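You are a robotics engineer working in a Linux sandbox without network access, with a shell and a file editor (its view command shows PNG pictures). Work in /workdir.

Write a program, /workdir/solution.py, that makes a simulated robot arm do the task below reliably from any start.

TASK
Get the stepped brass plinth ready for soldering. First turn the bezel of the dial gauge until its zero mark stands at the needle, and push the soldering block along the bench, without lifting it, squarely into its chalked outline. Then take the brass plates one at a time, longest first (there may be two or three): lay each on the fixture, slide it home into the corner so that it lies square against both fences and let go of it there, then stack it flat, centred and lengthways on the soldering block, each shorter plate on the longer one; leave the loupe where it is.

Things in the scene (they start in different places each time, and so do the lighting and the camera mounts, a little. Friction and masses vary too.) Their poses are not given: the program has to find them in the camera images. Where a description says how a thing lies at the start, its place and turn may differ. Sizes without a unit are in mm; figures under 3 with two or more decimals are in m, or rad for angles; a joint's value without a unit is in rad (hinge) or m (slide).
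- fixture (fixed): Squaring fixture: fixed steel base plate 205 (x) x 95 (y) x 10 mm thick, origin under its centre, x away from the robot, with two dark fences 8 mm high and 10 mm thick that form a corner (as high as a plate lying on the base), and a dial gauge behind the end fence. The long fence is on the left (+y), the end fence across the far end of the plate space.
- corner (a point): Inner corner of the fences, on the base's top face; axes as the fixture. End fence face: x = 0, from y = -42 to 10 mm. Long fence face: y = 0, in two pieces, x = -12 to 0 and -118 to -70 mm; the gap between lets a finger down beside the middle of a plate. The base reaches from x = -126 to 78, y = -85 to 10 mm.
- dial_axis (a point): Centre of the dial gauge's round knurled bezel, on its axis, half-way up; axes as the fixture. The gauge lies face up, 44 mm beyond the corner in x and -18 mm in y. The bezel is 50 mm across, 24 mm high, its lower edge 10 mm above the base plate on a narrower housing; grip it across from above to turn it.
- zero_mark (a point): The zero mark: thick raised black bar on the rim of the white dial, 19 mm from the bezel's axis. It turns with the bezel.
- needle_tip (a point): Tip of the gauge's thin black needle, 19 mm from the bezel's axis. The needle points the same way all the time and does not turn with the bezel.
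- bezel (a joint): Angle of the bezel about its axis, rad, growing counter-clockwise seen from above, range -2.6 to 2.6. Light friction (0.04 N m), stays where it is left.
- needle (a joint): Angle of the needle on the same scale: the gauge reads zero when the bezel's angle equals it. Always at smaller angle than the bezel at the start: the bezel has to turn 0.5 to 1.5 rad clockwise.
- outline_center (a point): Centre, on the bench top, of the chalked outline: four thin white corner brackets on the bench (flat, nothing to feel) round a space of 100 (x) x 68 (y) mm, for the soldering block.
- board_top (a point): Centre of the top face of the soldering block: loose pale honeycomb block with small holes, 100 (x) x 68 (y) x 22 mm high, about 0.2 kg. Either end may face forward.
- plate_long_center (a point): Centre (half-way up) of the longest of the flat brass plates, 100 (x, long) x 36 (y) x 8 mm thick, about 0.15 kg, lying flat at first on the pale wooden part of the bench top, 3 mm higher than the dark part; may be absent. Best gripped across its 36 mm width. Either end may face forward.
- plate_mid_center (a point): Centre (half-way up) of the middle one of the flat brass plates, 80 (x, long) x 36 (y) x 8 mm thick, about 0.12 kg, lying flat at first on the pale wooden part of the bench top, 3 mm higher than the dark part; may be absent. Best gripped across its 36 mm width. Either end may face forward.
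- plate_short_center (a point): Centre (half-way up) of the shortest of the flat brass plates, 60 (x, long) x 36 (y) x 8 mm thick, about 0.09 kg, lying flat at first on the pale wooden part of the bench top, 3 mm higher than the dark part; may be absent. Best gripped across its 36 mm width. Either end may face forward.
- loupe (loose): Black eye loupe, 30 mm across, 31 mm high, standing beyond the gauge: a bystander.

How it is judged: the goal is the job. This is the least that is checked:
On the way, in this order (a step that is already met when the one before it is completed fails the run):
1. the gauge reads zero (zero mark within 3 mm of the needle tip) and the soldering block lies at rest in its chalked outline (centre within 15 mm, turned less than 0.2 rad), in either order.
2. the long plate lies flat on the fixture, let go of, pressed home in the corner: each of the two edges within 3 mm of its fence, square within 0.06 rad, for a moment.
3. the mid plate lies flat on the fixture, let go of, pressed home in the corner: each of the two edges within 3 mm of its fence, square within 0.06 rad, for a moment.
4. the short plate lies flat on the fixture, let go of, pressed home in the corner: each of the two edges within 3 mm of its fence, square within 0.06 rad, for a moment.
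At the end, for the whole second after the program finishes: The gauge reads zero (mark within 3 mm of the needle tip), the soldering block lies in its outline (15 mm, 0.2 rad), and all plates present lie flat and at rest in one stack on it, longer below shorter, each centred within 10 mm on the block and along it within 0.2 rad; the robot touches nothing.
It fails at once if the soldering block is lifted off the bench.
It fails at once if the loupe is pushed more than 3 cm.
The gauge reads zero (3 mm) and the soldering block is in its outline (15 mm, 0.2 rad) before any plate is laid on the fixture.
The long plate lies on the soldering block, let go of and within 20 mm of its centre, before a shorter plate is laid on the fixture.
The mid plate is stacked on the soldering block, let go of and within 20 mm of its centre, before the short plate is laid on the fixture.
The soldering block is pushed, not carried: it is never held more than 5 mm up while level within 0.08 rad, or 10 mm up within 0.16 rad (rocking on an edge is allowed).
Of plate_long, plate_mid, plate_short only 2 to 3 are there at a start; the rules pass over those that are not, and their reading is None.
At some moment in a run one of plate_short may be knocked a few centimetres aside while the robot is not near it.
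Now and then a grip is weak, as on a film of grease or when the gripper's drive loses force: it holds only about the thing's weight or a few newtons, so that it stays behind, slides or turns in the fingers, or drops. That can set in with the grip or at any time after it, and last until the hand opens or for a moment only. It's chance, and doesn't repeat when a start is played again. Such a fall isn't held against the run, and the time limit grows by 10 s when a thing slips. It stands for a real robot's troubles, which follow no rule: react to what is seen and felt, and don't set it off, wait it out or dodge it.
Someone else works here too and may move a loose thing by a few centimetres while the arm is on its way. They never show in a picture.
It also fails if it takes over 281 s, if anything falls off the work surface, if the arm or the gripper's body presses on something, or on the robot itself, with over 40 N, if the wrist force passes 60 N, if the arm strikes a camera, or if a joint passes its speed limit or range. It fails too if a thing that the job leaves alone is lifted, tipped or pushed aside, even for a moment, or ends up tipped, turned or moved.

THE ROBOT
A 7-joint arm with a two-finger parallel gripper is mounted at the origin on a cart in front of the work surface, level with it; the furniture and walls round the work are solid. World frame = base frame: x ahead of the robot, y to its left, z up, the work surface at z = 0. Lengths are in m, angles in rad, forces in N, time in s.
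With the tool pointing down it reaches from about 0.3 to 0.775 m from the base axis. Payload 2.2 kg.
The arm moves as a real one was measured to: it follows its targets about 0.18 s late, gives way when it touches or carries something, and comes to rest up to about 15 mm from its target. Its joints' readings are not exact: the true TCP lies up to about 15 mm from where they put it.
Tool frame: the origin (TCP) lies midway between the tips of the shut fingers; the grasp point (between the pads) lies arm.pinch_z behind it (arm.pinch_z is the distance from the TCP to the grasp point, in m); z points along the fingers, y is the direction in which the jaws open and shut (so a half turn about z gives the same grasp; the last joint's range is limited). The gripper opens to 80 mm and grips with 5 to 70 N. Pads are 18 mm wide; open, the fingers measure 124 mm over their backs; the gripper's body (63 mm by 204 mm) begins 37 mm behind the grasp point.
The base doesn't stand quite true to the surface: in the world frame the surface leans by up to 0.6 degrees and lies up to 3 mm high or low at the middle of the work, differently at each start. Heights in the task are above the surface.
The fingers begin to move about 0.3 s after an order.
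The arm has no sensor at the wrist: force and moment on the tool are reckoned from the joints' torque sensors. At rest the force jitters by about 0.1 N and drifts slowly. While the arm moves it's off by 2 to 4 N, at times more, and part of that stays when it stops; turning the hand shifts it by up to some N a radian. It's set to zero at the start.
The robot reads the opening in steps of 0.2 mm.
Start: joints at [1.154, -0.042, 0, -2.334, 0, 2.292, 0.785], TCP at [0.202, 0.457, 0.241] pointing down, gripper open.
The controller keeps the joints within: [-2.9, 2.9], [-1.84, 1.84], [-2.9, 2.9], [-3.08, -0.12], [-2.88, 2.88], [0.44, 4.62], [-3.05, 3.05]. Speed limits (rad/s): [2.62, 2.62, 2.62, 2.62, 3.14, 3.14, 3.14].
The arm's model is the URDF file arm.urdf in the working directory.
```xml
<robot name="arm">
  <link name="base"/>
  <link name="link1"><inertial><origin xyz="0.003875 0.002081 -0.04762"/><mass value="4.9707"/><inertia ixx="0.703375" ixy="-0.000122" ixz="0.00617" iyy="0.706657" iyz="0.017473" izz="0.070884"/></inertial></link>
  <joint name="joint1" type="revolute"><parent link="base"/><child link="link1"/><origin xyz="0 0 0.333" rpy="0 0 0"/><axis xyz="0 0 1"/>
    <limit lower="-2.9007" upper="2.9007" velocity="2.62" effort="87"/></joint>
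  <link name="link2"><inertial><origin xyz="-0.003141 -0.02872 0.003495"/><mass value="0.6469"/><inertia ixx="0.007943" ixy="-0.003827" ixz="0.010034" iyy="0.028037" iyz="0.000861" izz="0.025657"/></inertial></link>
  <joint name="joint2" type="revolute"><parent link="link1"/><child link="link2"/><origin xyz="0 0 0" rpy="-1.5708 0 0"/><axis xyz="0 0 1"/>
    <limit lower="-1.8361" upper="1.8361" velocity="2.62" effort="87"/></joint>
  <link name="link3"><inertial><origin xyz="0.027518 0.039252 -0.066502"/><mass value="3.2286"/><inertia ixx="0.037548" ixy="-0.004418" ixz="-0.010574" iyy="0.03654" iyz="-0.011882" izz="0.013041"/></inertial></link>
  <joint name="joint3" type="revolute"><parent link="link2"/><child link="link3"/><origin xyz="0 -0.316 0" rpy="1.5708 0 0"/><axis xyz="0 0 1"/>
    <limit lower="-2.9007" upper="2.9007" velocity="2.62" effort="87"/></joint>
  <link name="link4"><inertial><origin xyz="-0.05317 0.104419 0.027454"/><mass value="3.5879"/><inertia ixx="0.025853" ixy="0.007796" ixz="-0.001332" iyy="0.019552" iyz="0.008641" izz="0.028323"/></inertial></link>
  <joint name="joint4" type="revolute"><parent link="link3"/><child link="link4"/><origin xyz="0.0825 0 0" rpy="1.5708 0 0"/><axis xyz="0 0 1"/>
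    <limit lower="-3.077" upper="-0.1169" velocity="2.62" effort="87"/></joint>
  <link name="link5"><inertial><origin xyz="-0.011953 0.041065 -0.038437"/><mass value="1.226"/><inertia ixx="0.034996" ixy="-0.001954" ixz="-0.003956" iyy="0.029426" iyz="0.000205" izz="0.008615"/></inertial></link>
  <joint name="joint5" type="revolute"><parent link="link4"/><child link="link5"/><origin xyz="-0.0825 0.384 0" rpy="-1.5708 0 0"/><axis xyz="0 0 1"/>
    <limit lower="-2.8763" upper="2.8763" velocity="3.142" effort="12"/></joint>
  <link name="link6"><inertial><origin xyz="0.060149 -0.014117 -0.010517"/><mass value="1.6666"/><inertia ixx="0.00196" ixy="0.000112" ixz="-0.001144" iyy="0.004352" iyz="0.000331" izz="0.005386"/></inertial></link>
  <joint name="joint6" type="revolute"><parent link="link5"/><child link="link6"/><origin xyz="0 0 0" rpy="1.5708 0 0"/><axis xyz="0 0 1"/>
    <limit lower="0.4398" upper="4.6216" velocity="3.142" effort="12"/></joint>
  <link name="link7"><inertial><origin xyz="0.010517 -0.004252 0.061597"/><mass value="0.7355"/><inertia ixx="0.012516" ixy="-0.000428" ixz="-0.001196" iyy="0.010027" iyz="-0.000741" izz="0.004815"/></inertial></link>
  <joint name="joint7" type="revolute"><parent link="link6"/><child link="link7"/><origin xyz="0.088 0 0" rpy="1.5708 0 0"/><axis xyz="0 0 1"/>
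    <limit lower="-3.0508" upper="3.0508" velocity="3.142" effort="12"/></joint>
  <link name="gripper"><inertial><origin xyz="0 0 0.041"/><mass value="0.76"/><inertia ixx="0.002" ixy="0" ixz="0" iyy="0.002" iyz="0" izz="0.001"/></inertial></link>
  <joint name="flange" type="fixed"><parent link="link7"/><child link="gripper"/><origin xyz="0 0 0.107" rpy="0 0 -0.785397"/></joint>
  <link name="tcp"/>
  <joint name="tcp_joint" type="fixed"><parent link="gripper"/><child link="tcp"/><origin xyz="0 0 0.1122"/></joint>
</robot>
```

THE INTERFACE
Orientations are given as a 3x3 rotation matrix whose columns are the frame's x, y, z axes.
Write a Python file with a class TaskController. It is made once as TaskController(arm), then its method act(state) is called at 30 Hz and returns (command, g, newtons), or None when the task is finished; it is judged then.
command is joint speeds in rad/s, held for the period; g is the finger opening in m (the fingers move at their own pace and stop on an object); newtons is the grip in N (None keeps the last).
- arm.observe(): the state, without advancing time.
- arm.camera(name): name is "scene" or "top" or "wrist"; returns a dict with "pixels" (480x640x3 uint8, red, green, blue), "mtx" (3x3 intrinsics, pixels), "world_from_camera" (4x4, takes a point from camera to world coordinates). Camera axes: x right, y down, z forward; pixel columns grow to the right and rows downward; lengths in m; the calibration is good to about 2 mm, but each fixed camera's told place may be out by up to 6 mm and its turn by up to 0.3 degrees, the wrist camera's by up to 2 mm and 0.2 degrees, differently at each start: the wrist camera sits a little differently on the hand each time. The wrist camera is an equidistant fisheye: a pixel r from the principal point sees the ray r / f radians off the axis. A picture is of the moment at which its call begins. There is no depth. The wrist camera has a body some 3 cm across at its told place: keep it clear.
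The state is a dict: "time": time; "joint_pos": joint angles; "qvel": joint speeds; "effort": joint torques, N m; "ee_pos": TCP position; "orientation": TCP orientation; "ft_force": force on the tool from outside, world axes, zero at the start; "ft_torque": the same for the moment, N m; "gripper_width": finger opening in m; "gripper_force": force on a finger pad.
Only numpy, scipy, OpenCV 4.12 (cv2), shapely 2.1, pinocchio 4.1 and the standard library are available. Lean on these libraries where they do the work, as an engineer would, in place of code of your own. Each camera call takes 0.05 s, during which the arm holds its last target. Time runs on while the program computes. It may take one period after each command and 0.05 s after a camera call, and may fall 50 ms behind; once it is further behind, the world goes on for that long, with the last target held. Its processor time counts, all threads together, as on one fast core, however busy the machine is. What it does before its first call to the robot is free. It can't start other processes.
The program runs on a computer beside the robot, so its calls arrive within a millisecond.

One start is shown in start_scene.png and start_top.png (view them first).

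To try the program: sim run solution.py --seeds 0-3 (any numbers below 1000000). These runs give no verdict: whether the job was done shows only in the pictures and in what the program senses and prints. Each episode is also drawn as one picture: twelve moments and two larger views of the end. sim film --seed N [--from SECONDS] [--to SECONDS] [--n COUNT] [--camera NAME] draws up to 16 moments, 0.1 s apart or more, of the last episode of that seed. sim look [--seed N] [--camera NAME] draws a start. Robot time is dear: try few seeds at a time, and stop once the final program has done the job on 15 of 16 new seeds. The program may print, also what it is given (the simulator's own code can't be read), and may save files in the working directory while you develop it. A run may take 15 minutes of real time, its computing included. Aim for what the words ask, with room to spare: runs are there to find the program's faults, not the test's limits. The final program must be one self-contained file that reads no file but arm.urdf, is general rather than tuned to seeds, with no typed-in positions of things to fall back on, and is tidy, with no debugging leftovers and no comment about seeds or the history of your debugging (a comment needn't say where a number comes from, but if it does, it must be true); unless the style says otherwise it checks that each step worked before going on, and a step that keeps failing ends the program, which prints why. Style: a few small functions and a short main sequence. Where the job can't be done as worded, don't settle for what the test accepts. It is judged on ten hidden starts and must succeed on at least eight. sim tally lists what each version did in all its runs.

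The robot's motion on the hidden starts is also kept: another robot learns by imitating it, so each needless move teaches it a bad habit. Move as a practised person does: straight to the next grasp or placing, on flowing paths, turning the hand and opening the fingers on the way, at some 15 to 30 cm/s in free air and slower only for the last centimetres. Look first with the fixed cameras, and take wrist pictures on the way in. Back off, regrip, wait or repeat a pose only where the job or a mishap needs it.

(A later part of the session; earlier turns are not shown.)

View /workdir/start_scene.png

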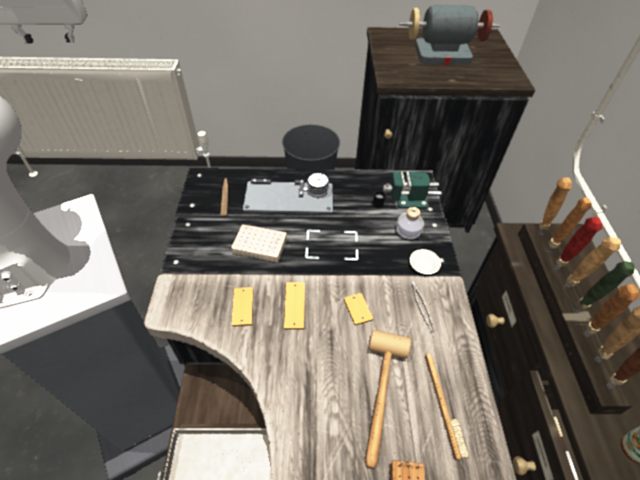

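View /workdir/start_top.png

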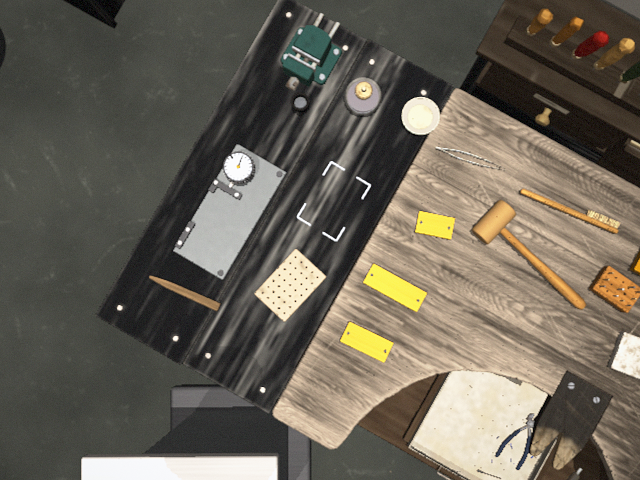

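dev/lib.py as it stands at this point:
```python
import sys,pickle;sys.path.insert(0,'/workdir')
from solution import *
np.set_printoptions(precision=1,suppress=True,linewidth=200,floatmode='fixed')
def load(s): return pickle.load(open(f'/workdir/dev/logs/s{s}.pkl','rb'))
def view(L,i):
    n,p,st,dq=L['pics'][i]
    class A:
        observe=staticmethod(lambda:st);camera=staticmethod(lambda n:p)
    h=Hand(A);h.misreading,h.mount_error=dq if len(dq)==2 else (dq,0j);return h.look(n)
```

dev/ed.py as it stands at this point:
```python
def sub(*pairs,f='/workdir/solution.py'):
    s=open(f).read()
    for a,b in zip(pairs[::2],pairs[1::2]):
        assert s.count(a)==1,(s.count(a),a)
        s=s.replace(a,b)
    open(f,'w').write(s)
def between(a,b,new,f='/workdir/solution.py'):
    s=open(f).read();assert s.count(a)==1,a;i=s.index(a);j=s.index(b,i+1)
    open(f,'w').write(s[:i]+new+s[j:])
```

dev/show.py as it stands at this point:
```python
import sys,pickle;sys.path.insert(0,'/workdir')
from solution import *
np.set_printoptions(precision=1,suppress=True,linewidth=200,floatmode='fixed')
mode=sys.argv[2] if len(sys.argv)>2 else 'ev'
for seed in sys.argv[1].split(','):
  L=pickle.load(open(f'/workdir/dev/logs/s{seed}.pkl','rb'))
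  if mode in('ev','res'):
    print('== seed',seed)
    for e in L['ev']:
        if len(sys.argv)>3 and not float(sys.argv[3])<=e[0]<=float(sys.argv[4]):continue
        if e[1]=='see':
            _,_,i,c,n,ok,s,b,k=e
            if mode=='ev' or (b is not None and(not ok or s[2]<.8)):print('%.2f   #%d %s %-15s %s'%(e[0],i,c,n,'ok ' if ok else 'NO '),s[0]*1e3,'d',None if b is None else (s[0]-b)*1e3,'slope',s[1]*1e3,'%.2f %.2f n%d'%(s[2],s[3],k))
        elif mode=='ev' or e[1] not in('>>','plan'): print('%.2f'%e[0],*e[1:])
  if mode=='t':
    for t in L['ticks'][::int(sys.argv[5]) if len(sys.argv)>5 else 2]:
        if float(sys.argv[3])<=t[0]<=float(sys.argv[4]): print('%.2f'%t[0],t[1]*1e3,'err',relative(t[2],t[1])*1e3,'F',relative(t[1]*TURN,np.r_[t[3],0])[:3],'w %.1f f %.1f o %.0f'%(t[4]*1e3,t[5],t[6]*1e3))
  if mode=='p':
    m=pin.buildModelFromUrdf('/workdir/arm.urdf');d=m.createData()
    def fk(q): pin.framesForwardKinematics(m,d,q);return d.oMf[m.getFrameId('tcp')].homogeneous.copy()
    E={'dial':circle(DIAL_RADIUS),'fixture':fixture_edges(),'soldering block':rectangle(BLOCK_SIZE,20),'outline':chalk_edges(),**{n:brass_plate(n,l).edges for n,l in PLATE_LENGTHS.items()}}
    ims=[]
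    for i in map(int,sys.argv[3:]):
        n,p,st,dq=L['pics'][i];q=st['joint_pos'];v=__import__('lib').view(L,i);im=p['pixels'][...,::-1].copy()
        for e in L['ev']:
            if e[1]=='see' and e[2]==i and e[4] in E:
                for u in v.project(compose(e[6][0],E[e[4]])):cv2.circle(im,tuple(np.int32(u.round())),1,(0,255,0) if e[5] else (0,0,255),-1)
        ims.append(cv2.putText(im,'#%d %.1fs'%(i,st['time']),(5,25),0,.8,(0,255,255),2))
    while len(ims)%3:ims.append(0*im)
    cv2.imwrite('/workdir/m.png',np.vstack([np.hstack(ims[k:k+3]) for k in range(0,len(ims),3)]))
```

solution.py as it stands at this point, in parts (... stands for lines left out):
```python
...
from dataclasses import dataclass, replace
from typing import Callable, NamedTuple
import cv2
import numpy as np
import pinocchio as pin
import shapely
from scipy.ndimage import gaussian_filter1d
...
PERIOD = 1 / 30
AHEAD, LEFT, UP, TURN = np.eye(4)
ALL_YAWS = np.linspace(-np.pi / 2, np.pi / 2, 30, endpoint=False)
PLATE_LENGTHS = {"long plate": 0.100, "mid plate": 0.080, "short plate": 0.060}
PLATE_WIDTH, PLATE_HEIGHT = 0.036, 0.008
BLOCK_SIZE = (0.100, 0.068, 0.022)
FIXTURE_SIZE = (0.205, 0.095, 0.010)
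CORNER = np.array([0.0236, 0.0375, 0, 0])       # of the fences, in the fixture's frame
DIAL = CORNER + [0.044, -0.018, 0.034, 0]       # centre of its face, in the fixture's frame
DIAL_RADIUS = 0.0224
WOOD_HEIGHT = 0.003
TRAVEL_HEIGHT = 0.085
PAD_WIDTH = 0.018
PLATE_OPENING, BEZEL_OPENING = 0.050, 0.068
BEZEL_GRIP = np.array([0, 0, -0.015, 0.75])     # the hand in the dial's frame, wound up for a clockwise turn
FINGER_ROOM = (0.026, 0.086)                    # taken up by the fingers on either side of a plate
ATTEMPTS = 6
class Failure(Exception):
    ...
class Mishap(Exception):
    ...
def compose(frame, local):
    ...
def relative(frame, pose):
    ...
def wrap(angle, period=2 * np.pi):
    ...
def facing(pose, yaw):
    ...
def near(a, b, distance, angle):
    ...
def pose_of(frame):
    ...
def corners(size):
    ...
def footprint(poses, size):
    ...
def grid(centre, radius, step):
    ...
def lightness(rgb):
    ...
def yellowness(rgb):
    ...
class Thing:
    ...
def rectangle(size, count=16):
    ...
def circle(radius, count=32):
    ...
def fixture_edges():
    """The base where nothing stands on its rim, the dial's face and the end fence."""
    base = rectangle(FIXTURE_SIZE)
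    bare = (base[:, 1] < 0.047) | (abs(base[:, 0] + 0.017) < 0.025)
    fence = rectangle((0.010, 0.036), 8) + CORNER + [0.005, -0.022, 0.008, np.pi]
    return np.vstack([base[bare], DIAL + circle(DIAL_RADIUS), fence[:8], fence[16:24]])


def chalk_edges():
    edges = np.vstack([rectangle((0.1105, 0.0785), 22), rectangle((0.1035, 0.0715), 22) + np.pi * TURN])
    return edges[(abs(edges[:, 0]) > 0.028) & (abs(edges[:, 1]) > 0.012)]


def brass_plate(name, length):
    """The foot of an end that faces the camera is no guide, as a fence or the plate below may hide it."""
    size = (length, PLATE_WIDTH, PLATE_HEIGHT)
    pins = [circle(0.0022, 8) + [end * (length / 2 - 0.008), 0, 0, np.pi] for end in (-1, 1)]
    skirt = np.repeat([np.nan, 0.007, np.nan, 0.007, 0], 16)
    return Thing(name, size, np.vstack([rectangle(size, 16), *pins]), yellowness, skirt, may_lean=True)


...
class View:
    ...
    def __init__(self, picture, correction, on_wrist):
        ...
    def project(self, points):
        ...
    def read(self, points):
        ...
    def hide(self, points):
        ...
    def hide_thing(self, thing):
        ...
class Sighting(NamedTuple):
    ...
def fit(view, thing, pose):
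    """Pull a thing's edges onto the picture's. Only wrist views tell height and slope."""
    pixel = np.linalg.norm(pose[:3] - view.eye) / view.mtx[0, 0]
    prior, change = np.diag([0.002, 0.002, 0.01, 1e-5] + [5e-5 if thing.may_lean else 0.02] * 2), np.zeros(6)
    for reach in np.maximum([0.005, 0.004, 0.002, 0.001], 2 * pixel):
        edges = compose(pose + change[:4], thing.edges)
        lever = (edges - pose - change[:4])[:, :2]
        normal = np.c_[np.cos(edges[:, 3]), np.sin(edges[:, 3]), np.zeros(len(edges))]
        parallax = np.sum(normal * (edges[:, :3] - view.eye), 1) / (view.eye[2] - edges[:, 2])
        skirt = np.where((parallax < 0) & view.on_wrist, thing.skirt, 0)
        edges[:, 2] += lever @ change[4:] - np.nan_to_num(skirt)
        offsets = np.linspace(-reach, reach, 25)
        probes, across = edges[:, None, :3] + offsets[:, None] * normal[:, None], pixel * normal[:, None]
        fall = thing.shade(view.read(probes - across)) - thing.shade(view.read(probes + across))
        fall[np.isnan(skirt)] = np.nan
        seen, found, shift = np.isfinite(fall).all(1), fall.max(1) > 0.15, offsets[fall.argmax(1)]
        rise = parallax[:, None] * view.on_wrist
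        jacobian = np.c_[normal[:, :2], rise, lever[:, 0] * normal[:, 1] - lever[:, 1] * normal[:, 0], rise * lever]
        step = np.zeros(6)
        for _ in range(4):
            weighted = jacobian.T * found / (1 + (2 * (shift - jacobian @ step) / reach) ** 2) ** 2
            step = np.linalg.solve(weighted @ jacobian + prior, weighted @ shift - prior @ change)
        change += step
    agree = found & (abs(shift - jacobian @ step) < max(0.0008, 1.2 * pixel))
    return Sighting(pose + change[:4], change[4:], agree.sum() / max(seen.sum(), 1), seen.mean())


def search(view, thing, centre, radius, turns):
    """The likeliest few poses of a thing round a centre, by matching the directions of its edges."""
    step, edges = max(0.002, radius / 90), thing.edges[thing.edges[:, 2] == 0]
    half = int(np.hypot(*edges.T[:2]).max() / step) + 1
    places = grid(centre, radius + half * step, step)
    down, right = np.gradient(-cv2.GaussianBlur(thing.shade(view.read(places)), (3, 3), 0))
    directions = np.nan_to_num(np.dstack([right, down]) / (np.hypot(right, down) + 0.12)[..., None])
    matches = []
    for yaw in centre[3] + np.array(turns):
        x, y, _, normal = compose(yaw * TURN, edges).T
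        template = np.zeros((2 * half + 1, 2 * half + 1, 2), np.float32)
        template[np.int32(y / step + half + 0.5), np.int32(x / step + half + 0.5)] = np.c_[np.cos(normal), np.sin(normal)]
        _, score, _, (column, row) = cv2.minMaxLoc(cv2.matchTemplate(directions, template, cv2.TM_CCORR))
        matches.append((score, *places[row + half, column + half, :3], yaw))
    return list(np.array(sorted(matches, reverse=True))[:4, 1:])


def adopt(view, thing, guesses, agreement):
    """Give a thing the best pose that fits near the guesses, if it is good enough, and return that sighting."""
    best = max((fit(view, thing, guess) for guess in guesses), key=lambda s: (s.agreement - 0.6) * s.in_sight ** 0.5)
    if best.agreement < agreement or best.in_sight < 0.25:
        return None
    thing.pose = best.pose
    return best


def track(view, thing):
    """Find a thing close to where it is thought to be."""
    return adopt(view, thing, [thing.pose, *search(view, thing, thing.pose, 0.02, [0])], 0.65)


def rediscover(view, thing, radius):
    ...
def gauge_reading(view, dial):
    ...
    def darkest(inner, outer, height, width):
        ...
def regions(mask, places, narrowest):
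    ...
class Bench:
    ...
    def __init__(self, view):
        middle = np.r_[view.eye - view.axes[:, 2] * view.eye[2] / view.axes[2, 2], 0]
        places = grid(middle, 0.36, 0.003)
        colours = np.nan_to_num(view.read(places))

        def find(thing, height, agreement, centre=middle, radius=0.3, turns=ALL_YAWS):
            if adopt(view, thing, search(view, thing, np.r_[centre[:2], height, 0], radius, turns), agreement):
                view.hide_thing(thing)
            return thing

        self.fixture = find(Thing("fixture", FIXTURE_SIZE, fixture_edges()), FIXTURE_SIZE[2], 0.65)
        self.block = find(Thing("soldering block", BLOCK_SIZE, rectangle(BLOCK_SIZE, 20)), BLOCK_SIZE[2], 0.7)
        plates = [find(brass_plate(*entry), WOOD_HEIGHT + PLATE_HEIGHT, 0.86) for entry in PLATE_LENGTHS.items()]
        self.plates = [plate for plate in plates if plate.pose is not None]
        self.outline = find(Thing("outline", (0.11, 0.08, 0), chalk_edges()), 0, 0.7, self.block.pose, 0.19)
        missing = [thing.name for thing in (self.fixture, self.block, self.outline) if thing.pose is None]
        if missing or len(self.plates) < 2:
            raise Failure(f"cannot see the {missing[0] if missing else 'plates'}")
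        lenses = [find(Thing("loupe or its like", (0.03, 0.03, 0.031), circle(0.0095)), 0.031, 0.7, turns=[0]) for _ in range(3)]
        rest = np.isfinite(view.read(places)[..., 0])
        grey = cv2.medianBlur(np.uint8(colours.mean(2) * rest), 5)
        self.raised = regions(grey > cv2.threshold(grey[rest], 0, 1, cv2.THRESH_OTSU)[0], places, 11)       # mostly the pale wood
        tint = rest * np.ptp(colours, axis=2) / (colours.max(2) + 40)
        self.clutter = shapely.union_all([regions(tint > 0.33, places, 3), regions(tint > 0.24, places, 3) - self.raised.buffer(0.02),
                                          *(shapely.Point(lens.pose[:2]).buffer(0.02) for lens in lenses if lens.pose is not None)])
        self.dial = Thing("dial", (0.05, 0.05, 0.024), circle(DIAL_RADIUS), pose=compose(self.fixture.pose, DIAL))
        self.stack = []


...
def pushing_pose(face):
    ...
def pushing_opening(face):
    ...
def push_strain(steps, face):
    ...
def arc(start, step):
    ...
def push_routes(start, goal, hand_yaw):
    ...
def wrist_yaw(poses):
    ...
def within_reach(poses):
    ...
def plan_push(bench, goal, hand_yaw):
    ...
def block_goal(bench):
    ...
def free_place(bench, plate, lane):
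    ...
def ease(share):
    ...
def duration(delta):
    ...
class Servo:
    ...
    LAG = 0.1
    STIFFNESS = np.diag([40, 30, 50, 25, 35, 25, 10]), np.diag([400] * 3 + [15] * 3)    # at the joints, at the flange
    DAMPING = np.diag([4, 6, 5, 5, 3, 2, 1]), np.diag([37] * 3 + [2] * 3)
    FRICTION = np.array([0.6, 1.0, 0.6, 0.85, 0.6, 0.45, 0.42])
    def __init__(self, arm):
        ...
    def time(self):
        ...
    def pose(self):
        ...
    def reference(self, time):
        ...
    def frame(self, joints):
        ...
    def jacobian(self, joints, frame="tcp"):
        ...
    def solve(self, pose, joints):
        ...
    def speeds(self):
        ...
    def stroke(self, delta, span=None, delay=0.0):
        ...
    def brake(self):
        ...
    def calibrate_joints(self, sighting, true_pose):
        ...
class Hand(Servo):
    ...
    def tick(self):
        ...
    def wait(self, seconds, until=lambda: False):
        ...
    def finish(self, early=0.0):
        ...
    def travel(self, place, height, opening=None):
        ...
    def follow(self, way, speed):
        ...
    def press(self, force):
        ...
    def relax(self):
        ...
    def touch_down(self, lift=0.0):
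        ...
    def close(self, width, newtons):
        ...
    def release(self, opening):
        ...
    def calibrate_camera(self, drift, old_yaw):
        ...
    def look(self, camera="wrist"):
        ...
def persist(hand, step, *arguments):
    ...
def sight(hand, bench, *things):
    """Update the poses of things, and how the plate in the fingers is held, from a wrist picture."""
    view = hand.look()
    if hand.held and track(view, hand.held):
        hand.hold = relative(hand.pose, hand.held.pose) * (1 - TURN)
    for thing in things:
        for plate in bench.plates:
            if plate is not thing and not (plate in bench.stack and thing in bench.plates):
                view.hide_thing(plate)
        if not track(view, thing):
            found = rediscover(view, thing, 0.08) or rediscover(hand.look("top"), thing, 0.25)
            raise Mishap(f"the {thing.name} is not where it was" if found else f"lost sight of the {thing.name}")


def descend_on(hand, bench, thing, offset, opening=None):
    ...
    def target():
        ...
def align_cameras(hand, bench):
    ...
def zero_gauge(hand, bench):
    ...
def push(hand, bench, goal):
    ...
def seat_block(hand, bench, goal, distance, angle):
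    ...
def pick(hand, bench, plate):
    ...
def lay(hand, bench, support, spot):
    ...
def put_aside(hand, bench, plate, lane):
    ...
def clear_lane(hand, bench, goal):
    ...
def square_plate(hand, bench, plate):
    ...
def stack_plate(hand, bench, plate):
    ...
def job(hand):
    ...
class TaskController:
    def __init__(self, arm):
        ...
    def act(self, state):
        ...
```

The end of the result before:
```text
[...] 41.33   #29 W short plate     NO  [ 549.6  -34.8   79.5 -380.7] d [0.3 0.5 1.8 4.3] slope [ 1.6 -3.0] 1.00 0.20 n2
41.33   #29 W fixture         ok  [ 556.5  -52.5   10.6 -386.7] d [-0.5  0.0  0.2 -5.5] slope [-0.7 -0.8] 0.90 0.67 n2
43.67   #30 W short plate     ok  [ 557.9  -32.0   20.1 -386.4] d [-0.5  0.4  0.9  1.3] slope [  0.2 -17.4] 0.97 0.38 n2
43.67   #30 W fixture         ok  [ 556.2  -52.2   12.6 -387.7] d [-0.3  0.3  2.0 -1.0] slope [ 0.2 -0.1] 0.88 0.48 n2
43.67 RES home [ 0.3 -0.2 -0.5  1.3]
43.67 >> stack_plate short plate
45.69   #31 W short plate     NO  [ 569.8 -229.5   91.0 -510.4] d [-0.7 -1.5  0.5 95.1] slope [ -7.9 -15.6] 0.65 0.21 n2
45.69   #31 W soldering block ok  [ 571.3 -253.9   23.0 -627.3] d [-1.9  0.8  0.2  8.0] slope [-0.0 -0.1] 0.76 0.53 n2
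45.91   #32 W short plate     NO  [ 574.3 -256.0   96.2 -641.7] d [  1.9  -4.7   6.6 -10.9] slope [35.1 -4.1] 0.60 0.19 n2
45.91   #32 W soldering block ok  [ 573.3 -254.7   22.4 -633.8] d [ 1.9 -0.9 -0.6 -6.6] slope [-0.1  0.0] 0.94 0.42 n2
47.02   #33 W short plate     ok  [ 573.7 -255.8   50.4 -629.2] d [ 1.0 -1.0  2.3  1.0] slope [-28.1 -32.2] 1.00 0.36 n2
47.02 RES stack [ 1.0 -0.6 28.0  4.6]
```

```bash
cd /workdir; python3 dev/show.py 1 p 6 7 9 13 14 23 24 33 34; python3 dev/show.py 1 t 9 13 3
```

View /workdir/m.png

View /workdir/pics/film_5_1.png

```text
9.09 [ 379.8 -144.8   54.9 -351.1] err [-1.5 -0.2  0.3 -0.8] F [-3.1 -0.5  0.3] w 42.1 f 0.0 o 42
9.19 [ 379.6 -144.7   39.5 -351.0] err [-1.7 -0.2  1.5 -0.8] F [-3.8 -0.0  1.1] w 42.1 f 0.0 o 42
9.29 [ 380.8 -145.1   26.5 -351.0] err [-0.3 -0.3  2.4 -1.1] F [-4.2  1.3  0.1] w 42.1 f 0.0 o 42
9.39 [ 380.0 -144.8   16.6 -351.0] err [-1.0 -0.4  0.7 -1.4] F [-4.0 -0.4 -1.1] w 42.1 f 0.0 o 42
9.49 [ 379.6 -144.7   13.0 -351.0] err [-1.2 -0.5 -0.5 -1.7] F [-3.0 -0.6 -0.6] w 42.1 f 0.0 o 42
9.59 [ 380.6 -145.1   13.3 -351.0] err [-0.1 -0.5 -0.2 -1.7] F [-3.3  0.0  0.7] w 42.1 f 0.0 o 42
9.69 [ 380.9 -145.2   13.4 -351.0] err [ 0.0 -0.5 -0.1 -1.7] F [-3.3  0.0  0.7] w 42.1 f 0.0 o 42
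9.79 [ 381.2 -145.3   13.6 -351.0] err [-0.2 -0.5  0.0 -1.7] F [-4.1 -0.5  0.5] w 42.1 f 0.0 o 42
9.89 [ 382.8 -145.9   14.0 -351.0] err [-0.1 -0.6  0.5 -1.7] F [-4.6 -0.4 -0.1] w 42.1 f 0.0 o 42
9.99 [ 385.2 -146.8   14.0 -351.0] err [-0.1 -0.6  0.5 -1.5] F [-4.7 -1.0 -0.8] w 42.1 f 0.0 o 42
10.09 [ 388.4 -148.0   13.7 -351.0] err [-1.0 -0.6  0.2  1.9] F [-6.2 -0.4  2.0] w 42.1 f 1.3 o 42
10.19 [ 392.3 -149.5   13.8 -358.5] err [-3.1 -0.7  0.2  5.8] F [-4.5  0.6 -0.1] w 42.1 f 0.5 o 42
10.29 [ 400.1 -152.4   13.6 -374.3] err [-2.3 -0.6  0.1  5.1] F [-5.9  0.1  1.7] w 42.1 f 1.2 o 42
10.39 [ 408.0 -155.5   13.5 -390.3] err [-2.8 -0.5 -0.1  7.0] F [-5.6 -0.3  0.5] w 42.1 f 0.7 o 42
10.49 [ 417.8 -159.2   13.5 -412.0] err [-1.8 -0.1 -0.0  4.3] F [-5.3  0.7  1.1] w 42.1 f 0.6 o 42
10.59 [ 428.1 -163.2   13.3 -433.1] err [-1.8  0.5 -0.3  5.3] F [-5.9 -0.2  1.3] w 42.1 f 1.2 o 42
10.69 [ 438.9 -167.7   13.4 -457.4] err [-2.7  1.0 -0.2  6.3] F [-5.4 -0.3 -1.1] w 42.1 f 0.4 o 42
10.79 [ 450.4 -173.6   13.1 -481.8] err [-2.0  0.9 -0.4  6.2] F [-5.9  0.1  2.6] w 42.1 f 1.2 o 42
10.89 [ 460.6 -179.4   13.2 -506.1] err [-2.3  0.6 -0.3  6.2] F [-4.8  0.2 -0.4] w 42.1 f 0.5 o 42
10.99 [ 471.4 -185.7   13.1 -531.0] err [-0.7  0.4 -0.4  3.1] F [-5.6  0.4  1.3] w 42.1 f 1.0 o 42
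11.09 [ 480.6 -191.3   13.1 -552.5] err [-1.0  0.4 -0.4  3.6] F [-5.8 -0.4 -0.6] w 42.1 f 0.5 o 42
11.19 [ 489.3 -196.7   13.1 -573.9] err [-1.4  0.4 -0.5  3.7] F [-5.3 -0.6  0.9] w 42.1 f 0.7 o 42
11.29 [ 496.8 -201.7   13.1 -591.3] err [-1.1  0.3 -0.5  3.8] F [-4.7 -1.6 -0.6] w 42.1 f 0.6 o 42
11.39 [ 502.9 -205.9   13.0 -606.7] err [-0.9  0.2 -0.5  2.9] F [-4.7  0.0  0.3] w 42.1 f 0.6 o 42
11.49 [ 507.8 -209.5   13.0 -618.4] err [-0.1  0.1 -0.5  1.6] F [-4.4 -0.8  0.2] w 42.1 f 0.6 o 42
11.59 [ 511.2 -211.9   13.0 -626.9] err [-0.2  0.1 -0.5  1.5] F [-5.1 -0.5 -0.2] w 42.1 f 0.5 o 42
11.69 [ 513.5 -213.4   13.0 -632.7] err [-0.2  0.2 -0.5  1.5] F [-5.1 -1.4 -0.8] w 42.1 f 0.5 o 42
11.79 [ 514.7 -214.3   13.1 -635.3] err [-0.1  0.2 -0.5  1.5] F [-5.3 -1.2 -1.5] w 42.1 f 0.5 o 42
11.89 [ 515.1 -214.6   13.3 -635.7] err [-0.1  0.2 -0.3  2.1] F [-4.9 -1.4 -1.2] w 42.1 f 0.4 o 42
11.99 [ 515.1 -214.6   13.3 -635.7] err [-0.1  0.2 -0.3  2.1] F [-4.8 -1.4 -1.1] w 42.1 f 0.4 o 42
12.14 [ 514.9 -214.5   13.3 -636.1] err [ 1.0  0.1 -0.3  1.7] F [-4.2 -1.7 -0.9] w 42.1 f 0.0 o 42
12.24 [ 514.4 -214.3   14.6 -638.0] err [ 3.4  0.0 -0.7 -0.2] F [-4.1 -1.2 -1.6] w 42.1 f 0.0 o 42
12.34 [ 512.7 -213.6   22.2 -638.5] err [ 3.4 -0.4 -0.5 -0.7] F [-3.8 -1.1 -1.3] w 42.1 f 0.0 o 50
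12.44 [ 511.8 -213.1   36.0 -638.4] err [ 2.4 -0.6  0.2 -0.5] F [-4.7 -1.9  0.3] w 42.1 f 0.0 o 50
12.54 [ 512.4 -213.3   53.2 -638.0] err [ 2.9 -0.1  0.9 -2.3] F [-4.0 -1.1 -0.1] w 42.1 f 0.0 o 50
12.64 [ 511.6 -213.6   68.7 -623.9] err [ 2.4  0.7  0.7 -2.8] F [-4.9  0.1  1.0] w 45.4 f 0.0 o 50
12.74 [ 508.8 -216.0   79.5 -586.6] err [ 1.2  0.8  0.2 -1.0] F [-4.6 -0.3  1.2] w 49.5 f 0.0 o 50
12.84 [ 505.2 -222.0   84.7 -526.2] err [ 1.2  0.2 -0.3 -1.8] F [-3.2  0.5  0.7] w 49.9 f 0.0 o 50
12.94 [ 500.0 -230.3   85.6 -436.8] err [ 1.2 -0.3  0.6 -0.7] F [-4.0  0.8  0.4] w 49.9 f 0.0 o 50
```

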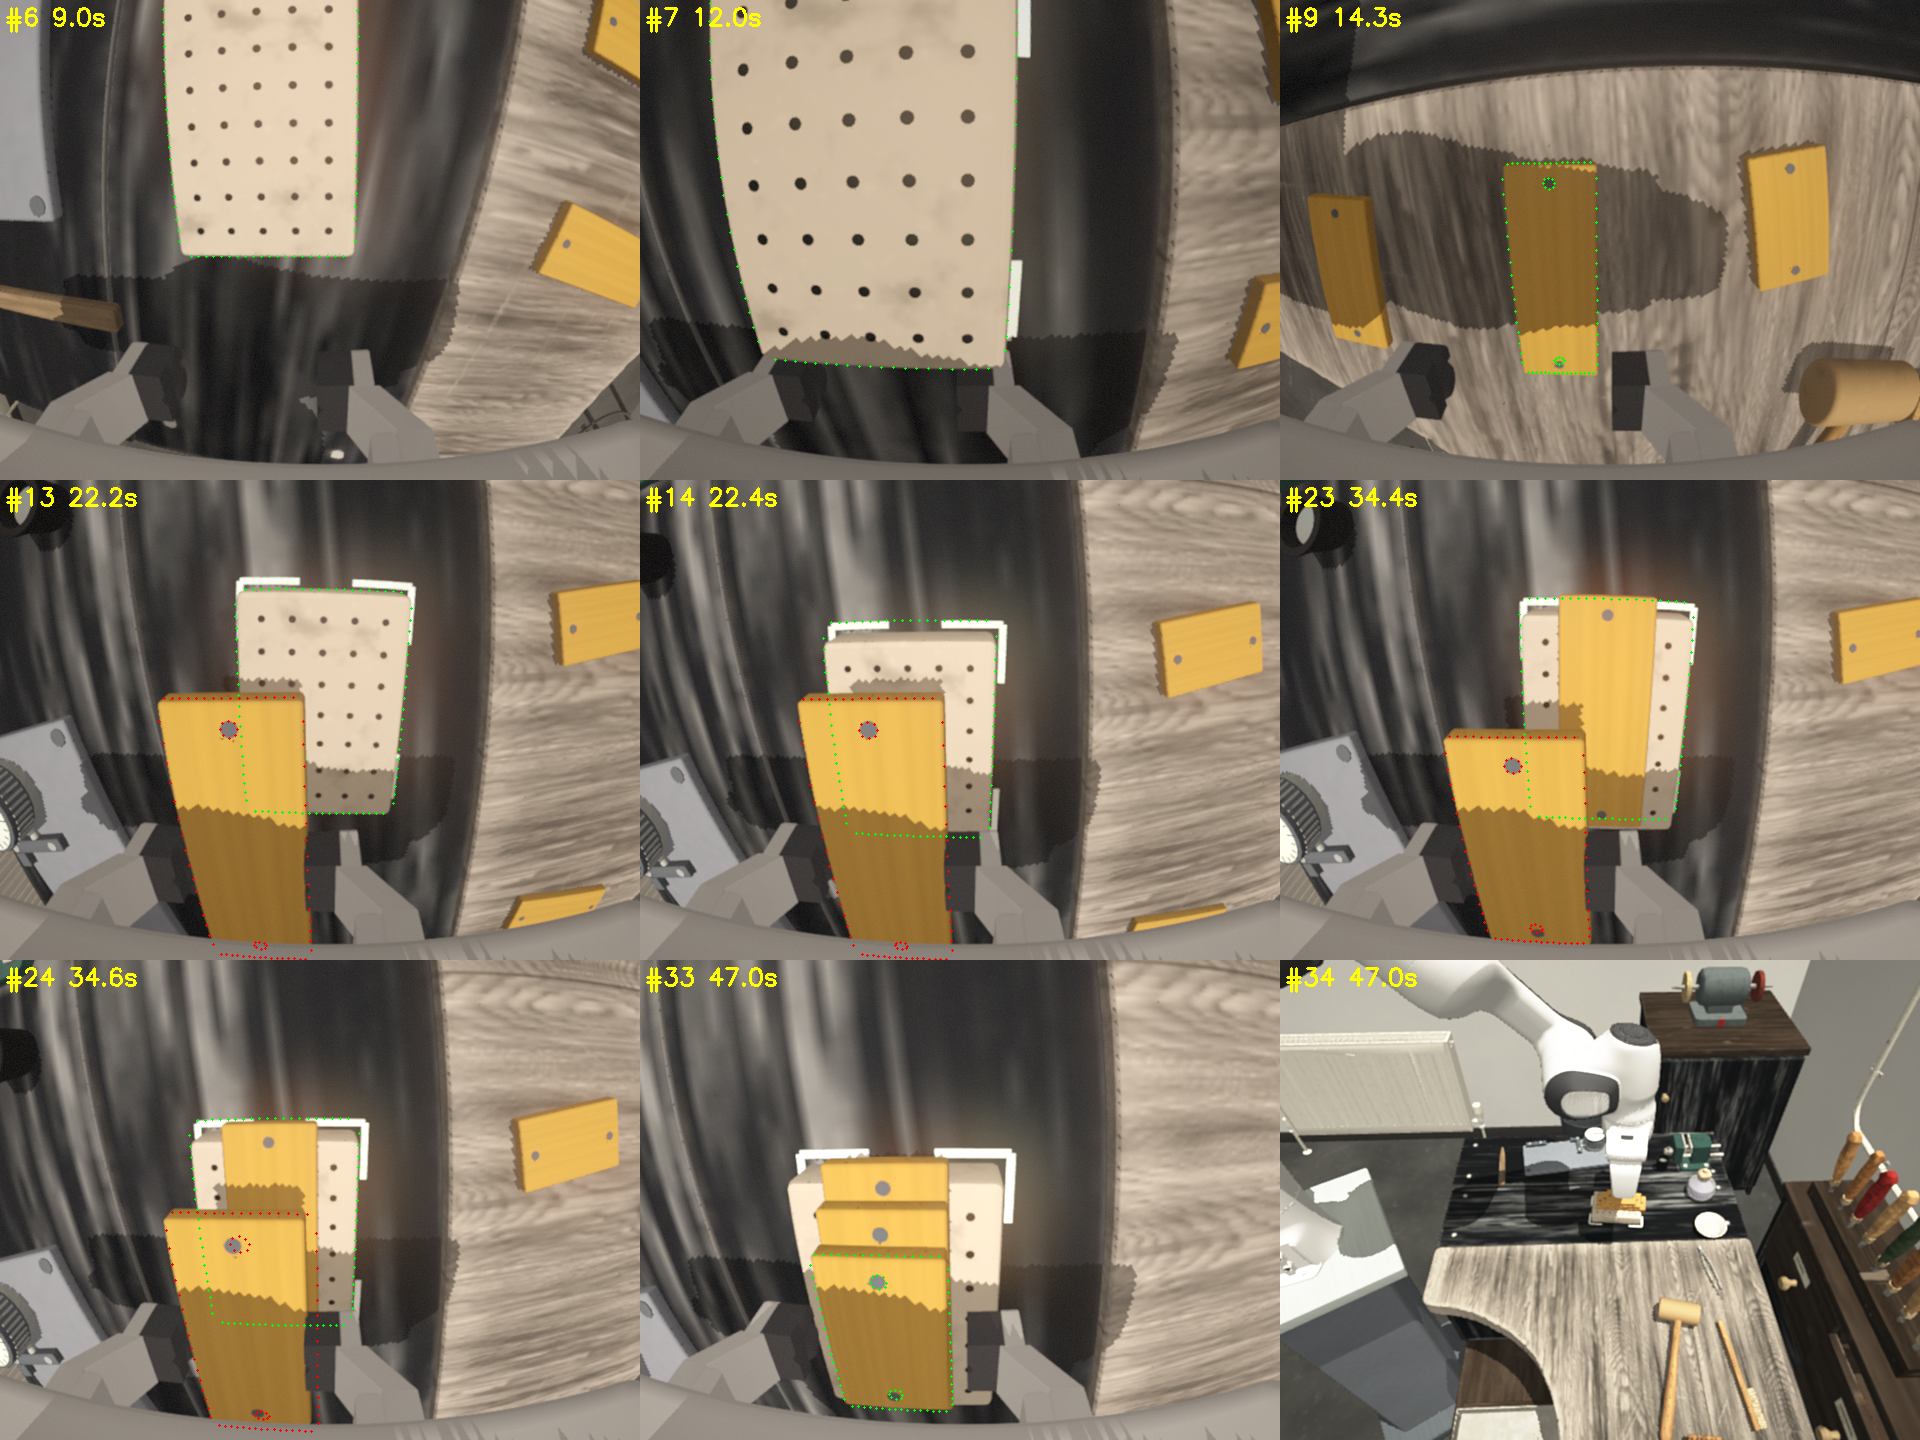

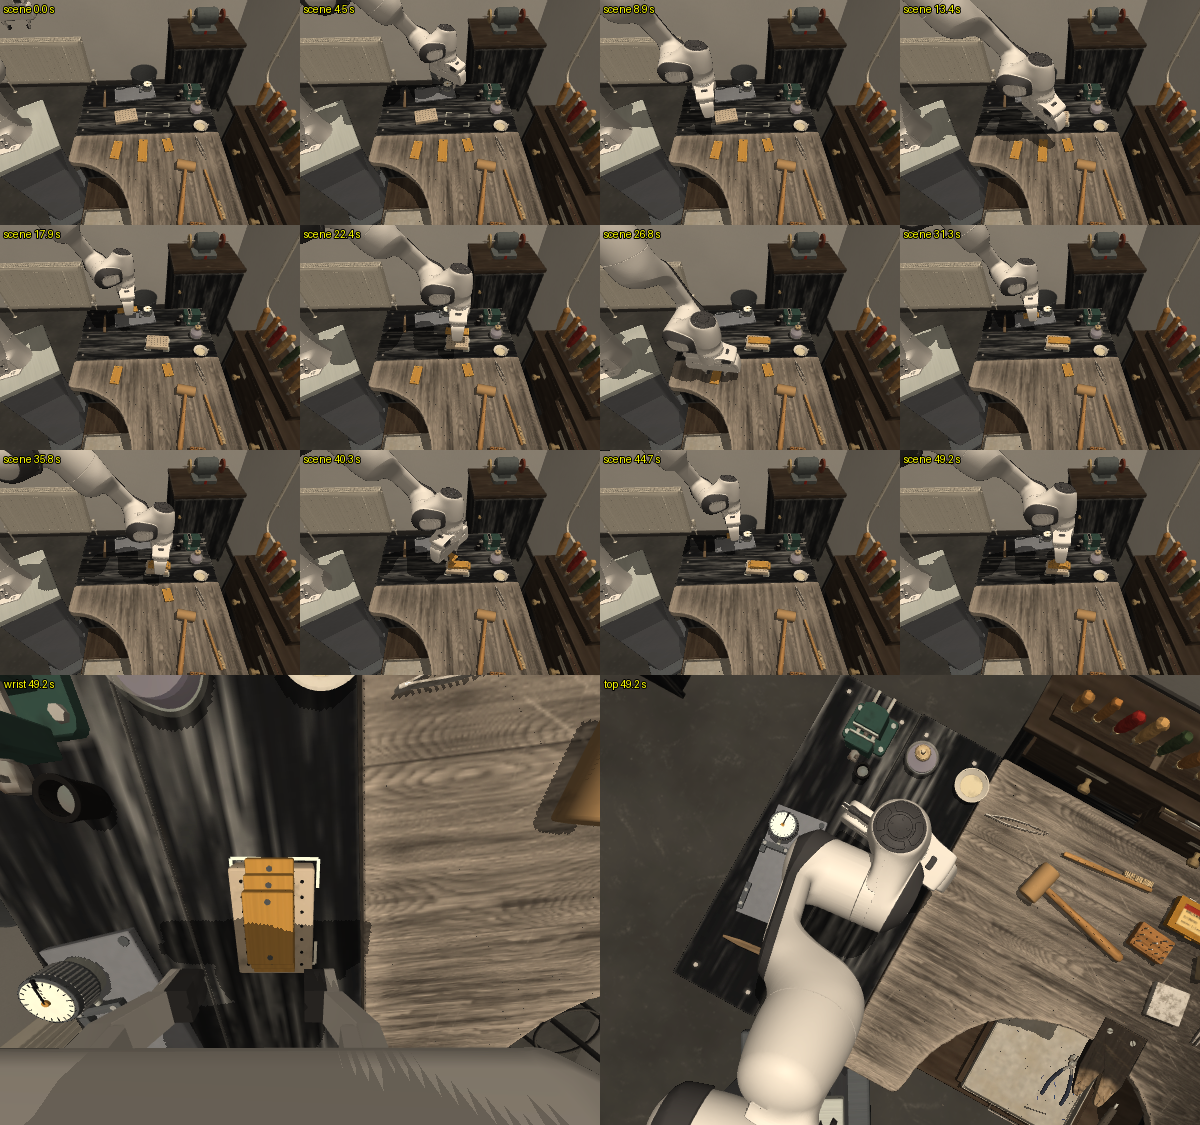

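```bash
cd /workdir; python3 -c "
import sys;sys.path.insert(0,'dev')
from lib import *
L=load(1);I=[]
for i,n in ((5,'soldering block'),(7,'soldering block'),(9,'long plate'),(19,'mid plate'),(27,'short plate'),(30,'short plate')):
    f=[e[6][0] for e in L['ev'] if e[1]=='see' and e[2]==i and e[4]==n][0]
    v=view(L,i);rgb=np.nan_to_num(v.read(compose(f,grid(0*UP,.06,.0002))),nan=0);im=rgb.astype('u1')[:,:,::-1].copy()
    m=(rgb.mean(2)<140) if 'block' in n else yellowness(rgb)<1
    k,_,st,c=cv2.connectedComponentsWithStats(np.uint8(m));ok=(st[:,4]>25)&(st[:,4]<700);a=np.c_[(c[ok]-300)*.2,np.sqrt(st[ok,4]/np.pi)*.2];a=a[(abs(a[:,0])<49)&(abs(a[:,1])<33)];print(n,a.T,sep='\n')
    I.append(im)
cv2.imwrite('m.png',np.vstack([np.hstack(I[:3]),np.hstack(I[3:])]))"
```

```text
soldering block
[[-39.9 -26.7 -13.5  -0.3  12.8  26.1  39.3 -39.8 -26.7 -13.5  -0.3  12.9  26.1  39.3 -39.8 -26.7 -13.5  -0.3  12.9  26.1  39.2  39.2 -39.8 -26.7 -13.5  -0.3  12.8  26.0 -26.6 -13.5  -0.3  12.8
   26.0  39.2]
 [-24.3 -24.3 -24.3 -24.3 -24.3 -24.3 -24.3 -12.1 -12.0 -12.1 -12.1 -12.1 -12.1 -12.1   0.1   0.1   0.1   0.1   0.1   0.1   0.1  12.3  12.3  12.3  12.3  12.3  12.3  12.3  24.4  24.4  24.4  24.5
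   24.5  24.5]
 [  1.2   1.2   1.2   1.2   1.2   1.2   1.2   1.2   1.3   1.2   1.2   1.2   1.2   1.2   1.3   1.2   1.2   1.2   1.2   1.2   1.3   1.4   1.3   1.2   1.2   1.2   1.2   1.2   1.3   1.3   1.2   1.3
    1.2   1.3]]
soldering block
[[ 13.0  26.3 -26.8 -13.6  -0.3 -40.1 -26.8 -13.6  -0.3  13.0  26.4 -26.8 -13.5  -0.3  13.0  26.4 -26.8 -13.5  -0.3  13.1  26.4 -26.8 -13.5  -0.2  13.1  26.4  39.8]
 [-24.4 -24.4 -24.3 -24.3 -24.4 -12.0 -12.0 -12.0 -12.1 -12.1 -12.1   0.2   0.2   0.2   0.2   0.2  12.5  12.5  12.5  12.6  12.6  24.8  24.8  24.8  24.8  24.9  24.9]
 [  1.5   1.5   1.5   1.5   1.4   1.5   1.5   1.5   1.4   1.4   1.5   1.5   1.5   1.5   1.5   1.5   1.5   1.5   1.5   1.5   1.5   1.5   1.5   1.5   1.5   1.5   1.5]]
long plate
[[ 42.3 -44.8]
 [ -0.1   0.3]
 [  2.1   2.1]]
mid plate
[[ 32.2 -34.4]
 [ -0.0   0.3]
 [  2.1   2.1]]
short plate
[[-24.2  22.2]
 [  0.1  -0.0]
 [  2.1   2.1]]
short plate
[[21.9]
 [ 0.1]
 [ 2.2]]
```

```bash
cd /workdir/dev && python3 - <<'E'
from ed import *
sub('(length / 2 - 0.008), 0, 0, np.pi]','(length / 2 - 0.007), 0, 0.001, np.pi]',
'max(0.002, radius / 90), thing.edges[thing.edges[:, 2] == 0]','max(min(radius / 20, 0.002), radius / 90), thing.edges[thing.edges[:, 2] < 0.002]',
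'[0.005, 0.004, 0.002, 0.001]','[0.003, 0.003, 0.002, 0.001]',
'rectangle(BLOCK_SIZE, 20)), BLOCK_SIZE[2], 0.7)','block_edges()), BLOCK_SIZE[2], 0.65)',
'def chalk_edges','''def block_edges():
    """The rim, and the outer rows of holes, which tell it from the chalk lines beside it."""
    holes = [circle(0.0014, 4) + [x, y, 0, np.pi] for x in np.linspace(-0.0398, 0.0398, 7) for y in (-0.0245, 0.0245)]
    return np.vstack([rectangle(BLOCK_SIZE, 20), *holes])


def chalk_edges''','best.in_sight < 0.25','best.in_sight < 0.15',
'def track(view, thing):','def track(view, thing, agreement=0.65):','0.02, [0])], 0.65)','0.02, [0])], agreement)','track(view, hand.held):','track(view, hand.held, 0.85):')
sub("rectangle(BLOCK_SIZE,20)","block_edges()",f='show.py')
E
cd ..; cat > dev/replay.py <<'E'
import sys;sys.path.insert(0,'dev')
from lib import *
import time
L=load(sys.argv[1]);b=Bench(view(L,0));T={t.name:t for t in [b.fixture,b.block,b.dial,*b.plates]};last=None
for e in L['ev']:
    if e[1]=='see' and e[3]=='W' and e[2]>1 and e[8]==2:
        t=T[e[4]];v=view(L,e[2])
        if t is not b.block or e[2]<9:t.pose=e[7]
        if t not in b.plates:
            for p in b.plates:v.hide_thing(p)
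        t0=time.process_time();p=t.pose;s=track(v,t,0.3)
        print(e[2],t.name,s and (s.pose*1e3,(s.pose-p)*1e3,s.slope*1e3,'%.2f %.2f'%s[2:]),'%.3f'%(time.process_time()-t0))
E
python3 dev/replay.py 1 | sed 's/array//g'; OMP_NUM_THREADS=1 python3 dev/ts.py q | cut -c1-100
```

```text
2 dial (([ 626.8,  -59.1,   44.0, -389.2]), ([-0.2,  0.2, -0.0,  0.0]), ([-0.0,  0.1]), '0.97 1.00') 0.006
3 dial (([ 628.2,  -55.8,   45.8, -389.2]), ([1.3, 3.3, 1.9, 0.0]), ([0.1, 0.3]), '1.00 0.44') 0.006
4 dial (([ 626.9,  -58.9,   46.0, -389.2]), ([-1.2, -3.1,  0.1, -0.0]), ([0.1, 0.4]), '1.00 0.50') 0.005
5 soldering block (([ 444.1, -168.0,   21.9, -350.3]), ([-1.6,  0.2, -0.1, -3.1]), ([ 0.8, -0.9]), '1.00 1.00') 0.012
6 soldering block (([ 443.9, -167.5,   22.4, -348.8]), ([-0.3,  0.6,  0.5,  1.5]), ([ 0.4, -0.7]), '1.00 0.85') 0.011
7 soldering block (([ 564.4, -249.1,   24.4, -635.1]), ([1.9, 0.9, 1.9, 2.7]), ([ 1.7, -1.7]), '1.00 0.70') 0.011
8 long plate (([ 423.5, -356.3,   12.6,  981.3]), ([ 2.5,  2.3,  1.6, -1.1]), ([ -3.1, -13.3]), '1.00 0.78') 0.010
9 long plate (([ 423.4, -356.0,   13.1,  981.0]), ([-0.4, -0.3,  0.3, -3.3]), ([  4.3, -17.8]), '1.00 0.80') 0.010
10 long plate (([ 524.2,  -46.5,   90.3, -303.6]), ([-0.5,  0.9,  0.7, -2.7]), ([7.7, 9.7]), '1.00 0.24') 0.009
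10 fixture (([ 556.9,  -52.7,   11.0, -385.8]), ([-0.2, -1.0,  1.0,  3.4]), ([-0.1, -0.6]), '0.98 0.51') 0.018
11 long plate (([ 530.8,  -26.6,   78.3, -389.1]), ([-0.3,  0.8,  0.9, -2.6]), ([ 7.2, 19.1]), '1.00 0.24') 0.011
11 fixture (([ 556.6,  -52.9,   11.1, -388.7]), ([-0.4, -0.1, -0.0, -2.6]), ([-0.3, -0.5]), '0.96 0.52') 0.019
12 long plate (([ 538.3,  -24.5,   19.8, -389.6]), ([-1.2,  0.7,  0.2,  0.6]), ([-0.6,  9.9]), '1.00 0.35') 0.010
12 fixture (([ 556.4,  -52.5,   12.8, -388.8]), ([-0.2,  0.4,  1.8, -0.3]), ([ 0.7, -0.2]), '0.81 0.37') 0.019
13 long plate (([ 560.3, -220.1,   90.4, -604.8]), ([-0.1,  1.0, -0.0, -1.8]), ([ 2.0, 18.6]), '1.00 0.24') 0.010
13 soldering block (([ 565.3, -249.5,   22.3, -634.0]), ([ 0.9, -0.5, -2.2,  1.2]), ([ 1.3, -0.8]), '0.76 0.71') 0.012
14 long plate (([ 564.1, -247.1,   85.2, -629.2]), ([-0.1,  1.0, -0.3,  0.1]), ([ 4.8, 19.1]), '1.00 0.24') 0.012
14 soldering block (([ 565.7, -249.2,   22.8, -637.6]), ([ 0.5,  0.4,  0.5, -3.6]), ([-0.1, -0.1]), '1.00 0.50') 0.012
15 long plate (([ 565.6, -251.0,   80.1, -623.5]), ([-0.0,  1.0,  0.2, -0.8]), ([ 4.9, 20.7]), '1.00 0.24') 0.009
15 soldering block (([ 565.8, -249.2,   23.1, -638.6]), ([ 0.1, -0.1,  0.4, -1.0]), ([-0.4, -0.1]), '0.98 0.44') 0.011
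16 long plate (([ 571.0, -253.4,   83.3, -634.7]), ([-0.0,  1.0,  0.2, -1.7]), ([ 1.6, 21.2]), '1.00 0.24') 0.009
16 soldering block (([ 566.1, -249.4,   24.0, -634.9]), ([ 0.3, -0.2,  0.8,  3.7]), ([-0.1, -0.1]), '1.00 0.40') 0.011
17 long plate (([ 572.5, -253.9,   31.5, -634.2]), ([-0.0,  1.1, -1.0, -0.7]), ([ -1.8, -11.5]), '1.00 0.35') 0.009
18 mid plate (([ 333.5, -298.3,   11.5,  896.0]), ([0.4, 2.7, 0.5, 3.2]), ([ -9.4, -18.3]), '1.00 0.80') 0.008
19 mid plate (([ 333.9, -297.7,   13.5,  895.1]), ([-0.3,  0.0,  1.1, -6.4]), ([ 3.6, -8.2]), '1.00 0.80') 0.009
20 mid plate (([ 527.0,  -46.9,   89.8, -309.3]), ([-0.3,  0.8,  0.9, -4.3]), ([18.5, 12.1]), '1.00 0.23') 0.008
20 fixture (([ 556.9,  -52.7,   11.1, -386.2]), ([ 0.5, -0.2, -1.7,  2.4]), ([ 0.1, -0.9]), '0.98 0.55') 0.021
21 mid plate (([ 540.2,  -30.3,   78.1, -395.6]), ([-0.1,  0.8,  1.4, -9.5]), ([ 4.6, 11.3]), '1.00 0.23') 0.009
21 fixture (([ 556.7,  -52.8,   10.9, -388.4]), ([-0.3, -0.1, -0.2, -2.3]), ([-0.4, -0.8]), '0.98 0.56') 0.019
22 mid plate (([ 547.8,  -28.2,   19.6, -393.0]), ([-1.0,  0.6,  0.4, -2.1]), ([10.5, 12.9]), '1.00 0.36') 0.009
22 fixture (([ 556.4,  -52.3,   12.8, -389.8]), ([-0.3,  0.5,  1.9, -1.2]), ([ 0.2, -0.3]), '0.83 0.41') 0.019
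23 mid plate (([ 569.6, -223.8,   90.2, -633.7]), ([  0.5,   1.6,  -0.0, -30.3]), ([9.3, 4.0]), '0.76 0.21') 0.008
23 soldering block (([ 565.2, -249.4,   22.1, -634.7]), ([-0.9,  0.0, -1.9,  0.2]), ([ 0.7, -0.3]), '0.86 0.58') 0.012
24 mid plate (([ 573.2, -256.0,   93.7, -624.0]), ([ 1.2, -4.1,  6.1,  6.5]), ([ 22.8, -24.5]), '0.76 0.21') 0.008
24 soldering block (([ 565.8, -249.1,   22.7, -636.8]), ([ 0.6,  0.3,  0.7, -2.1]), ([-0.1, -0.1]), '0.98 0.36') 0.010
25 mid plate (([ 572.5, -254.4,   40.6, -632.3]), ([0.0, 0.5, 0.5, 0.0]), ([ -9.9, -13.1]), '1.00 0.34') 0.008
26 short plate (([  523.8,  -392.6,    13.2, -1940.4]), ([ 4.3, -1.6,  2.2, -1.3]), ([ 4.1, -6.4]), '1.00 0.80') 0.007
27 short plate (([  523.9,  -392.4,    12.9, -1938.0]), ([ 0.4,  0.9, -0.8, -2.1]), ([ 6.1, -0.8]), '1.00 0.80') 0.007
28 short plate (([ 548.1,  -53.3,   90.8, -472.4]), ([-0.2,  0.8,  1.2,  1.5]), ([15.9, 18.8]), '1.00 0.20') 0.007
28 fixture (([ 557.0,  -52.5,   10.5, -381.3]), ([ 0.6, -0.2, -2.4,  8.7]), ([-0.2, -0.2]), '0.89 0.79') 0.017
29 short plate (([ 549.1,  -34.5,   79.0, -386.2]), ([-0.3,  0.8,  1.2, -1.2]), ([10.7, 13.4]), '1.00 0.20') 0.009
29 fixture (([ 556.5,  -52.5,   10.6, -386.8]), ([-0.4,  0.0,  0.2, -5.5]), ([-0.6, -0.9]), '0.90 0.67') 0.018
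30 short plate (([ 557.3,  -31.7,   19.7, -389.5]), ([-1.1,  0.7,  0.4, -1.7]), ([11.3,  2.5]), '0.97 0.38') 0.008
30 fixture (([ 556.2,  -52.2,   12.7, -387.4]), ([-0.3,  0.3,  2.0, -0.7]), ([ 0.2, -0.1]), '0.88 0.48') 0.018
31 short plate (([ 569.5, -230.2,   91.5, -495.5]), ([ -1.1,  -2.3,   1.0, 110.0]), ([ 5.7, -3.9]), '0.82 0.21') 0.008
31 soldering block (([ 565.1, -249.3,   22.0, -635.5]), ([-0.7, -0.2, -0.8,  1.2]), ([ 0.2, -0.2]), '0.86 0.52') 0.011
32 short plate (([ 574.1, -256.0,   96.1, -634.1]), ([ 1.7, -4.7,  6.5, -3.3]), ([34.7, -7.3]), '0.67 0.19') 0.007
32 soldering block (([ 565.9, -249.2,   22.5, -637.1]), ([ 0.7,  0.1,  0.5, -1.6]), ([-0.4, -0.3]), '0.98 0.39') 0.010
33 short plate (([ 573.4, -255.5,   50.2, -631.3]), ([ 0.7, -0.8,  2.2, -1.1]), ([-17.4, -24.6]), '1.00 0.36') 0.007
Traceback (most recent call last):
  File "/workdir/dev/ts.py", line 19, in <module>
    b=Bench(v);o='%.2fs'%(time.process_time()-t0)
  File "/workdir/solution.py", line 281, in __init__
    self.fixture = find(Thing("fixture", FIXTURE_SIZE, fixture_edges()), FIXTURE_SIZE[2], 0.65)
                   ~~~~^^^^^^^^^^^^^^^^^^^^^^^^^^^^^^^^^^^^^^^^^^^^^^^^^^^^^^^^^^^^^^^^^^^^^^^^
  File "/workdir/solution.py", line 277, in find
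    if adopt(view, thing, search(view, thing, np.r_[centre[:2], height, 0], radius, turns), agreement):
       ~~~~~^^^^^^^^^^^^^^^^^^^^^^^^^^^^^^^^^^^^^^^^^^^^^^^^^^^^^^^^^^^^^^^^^^^^^^^^^^^^^^^^^^^^^^^^^^
  File "/workdir/dev/ts.py", line 8, in ad
    log.append('%s %.2f'%(t.name[:3],max(fit(v,t,x).agreement for x in g)));return oa(v,t,g,a,m)
                                                                                   ~~^^^^^^^^^^^
TypeError: adopt() takes 4 positional arguments but 5 were given
```

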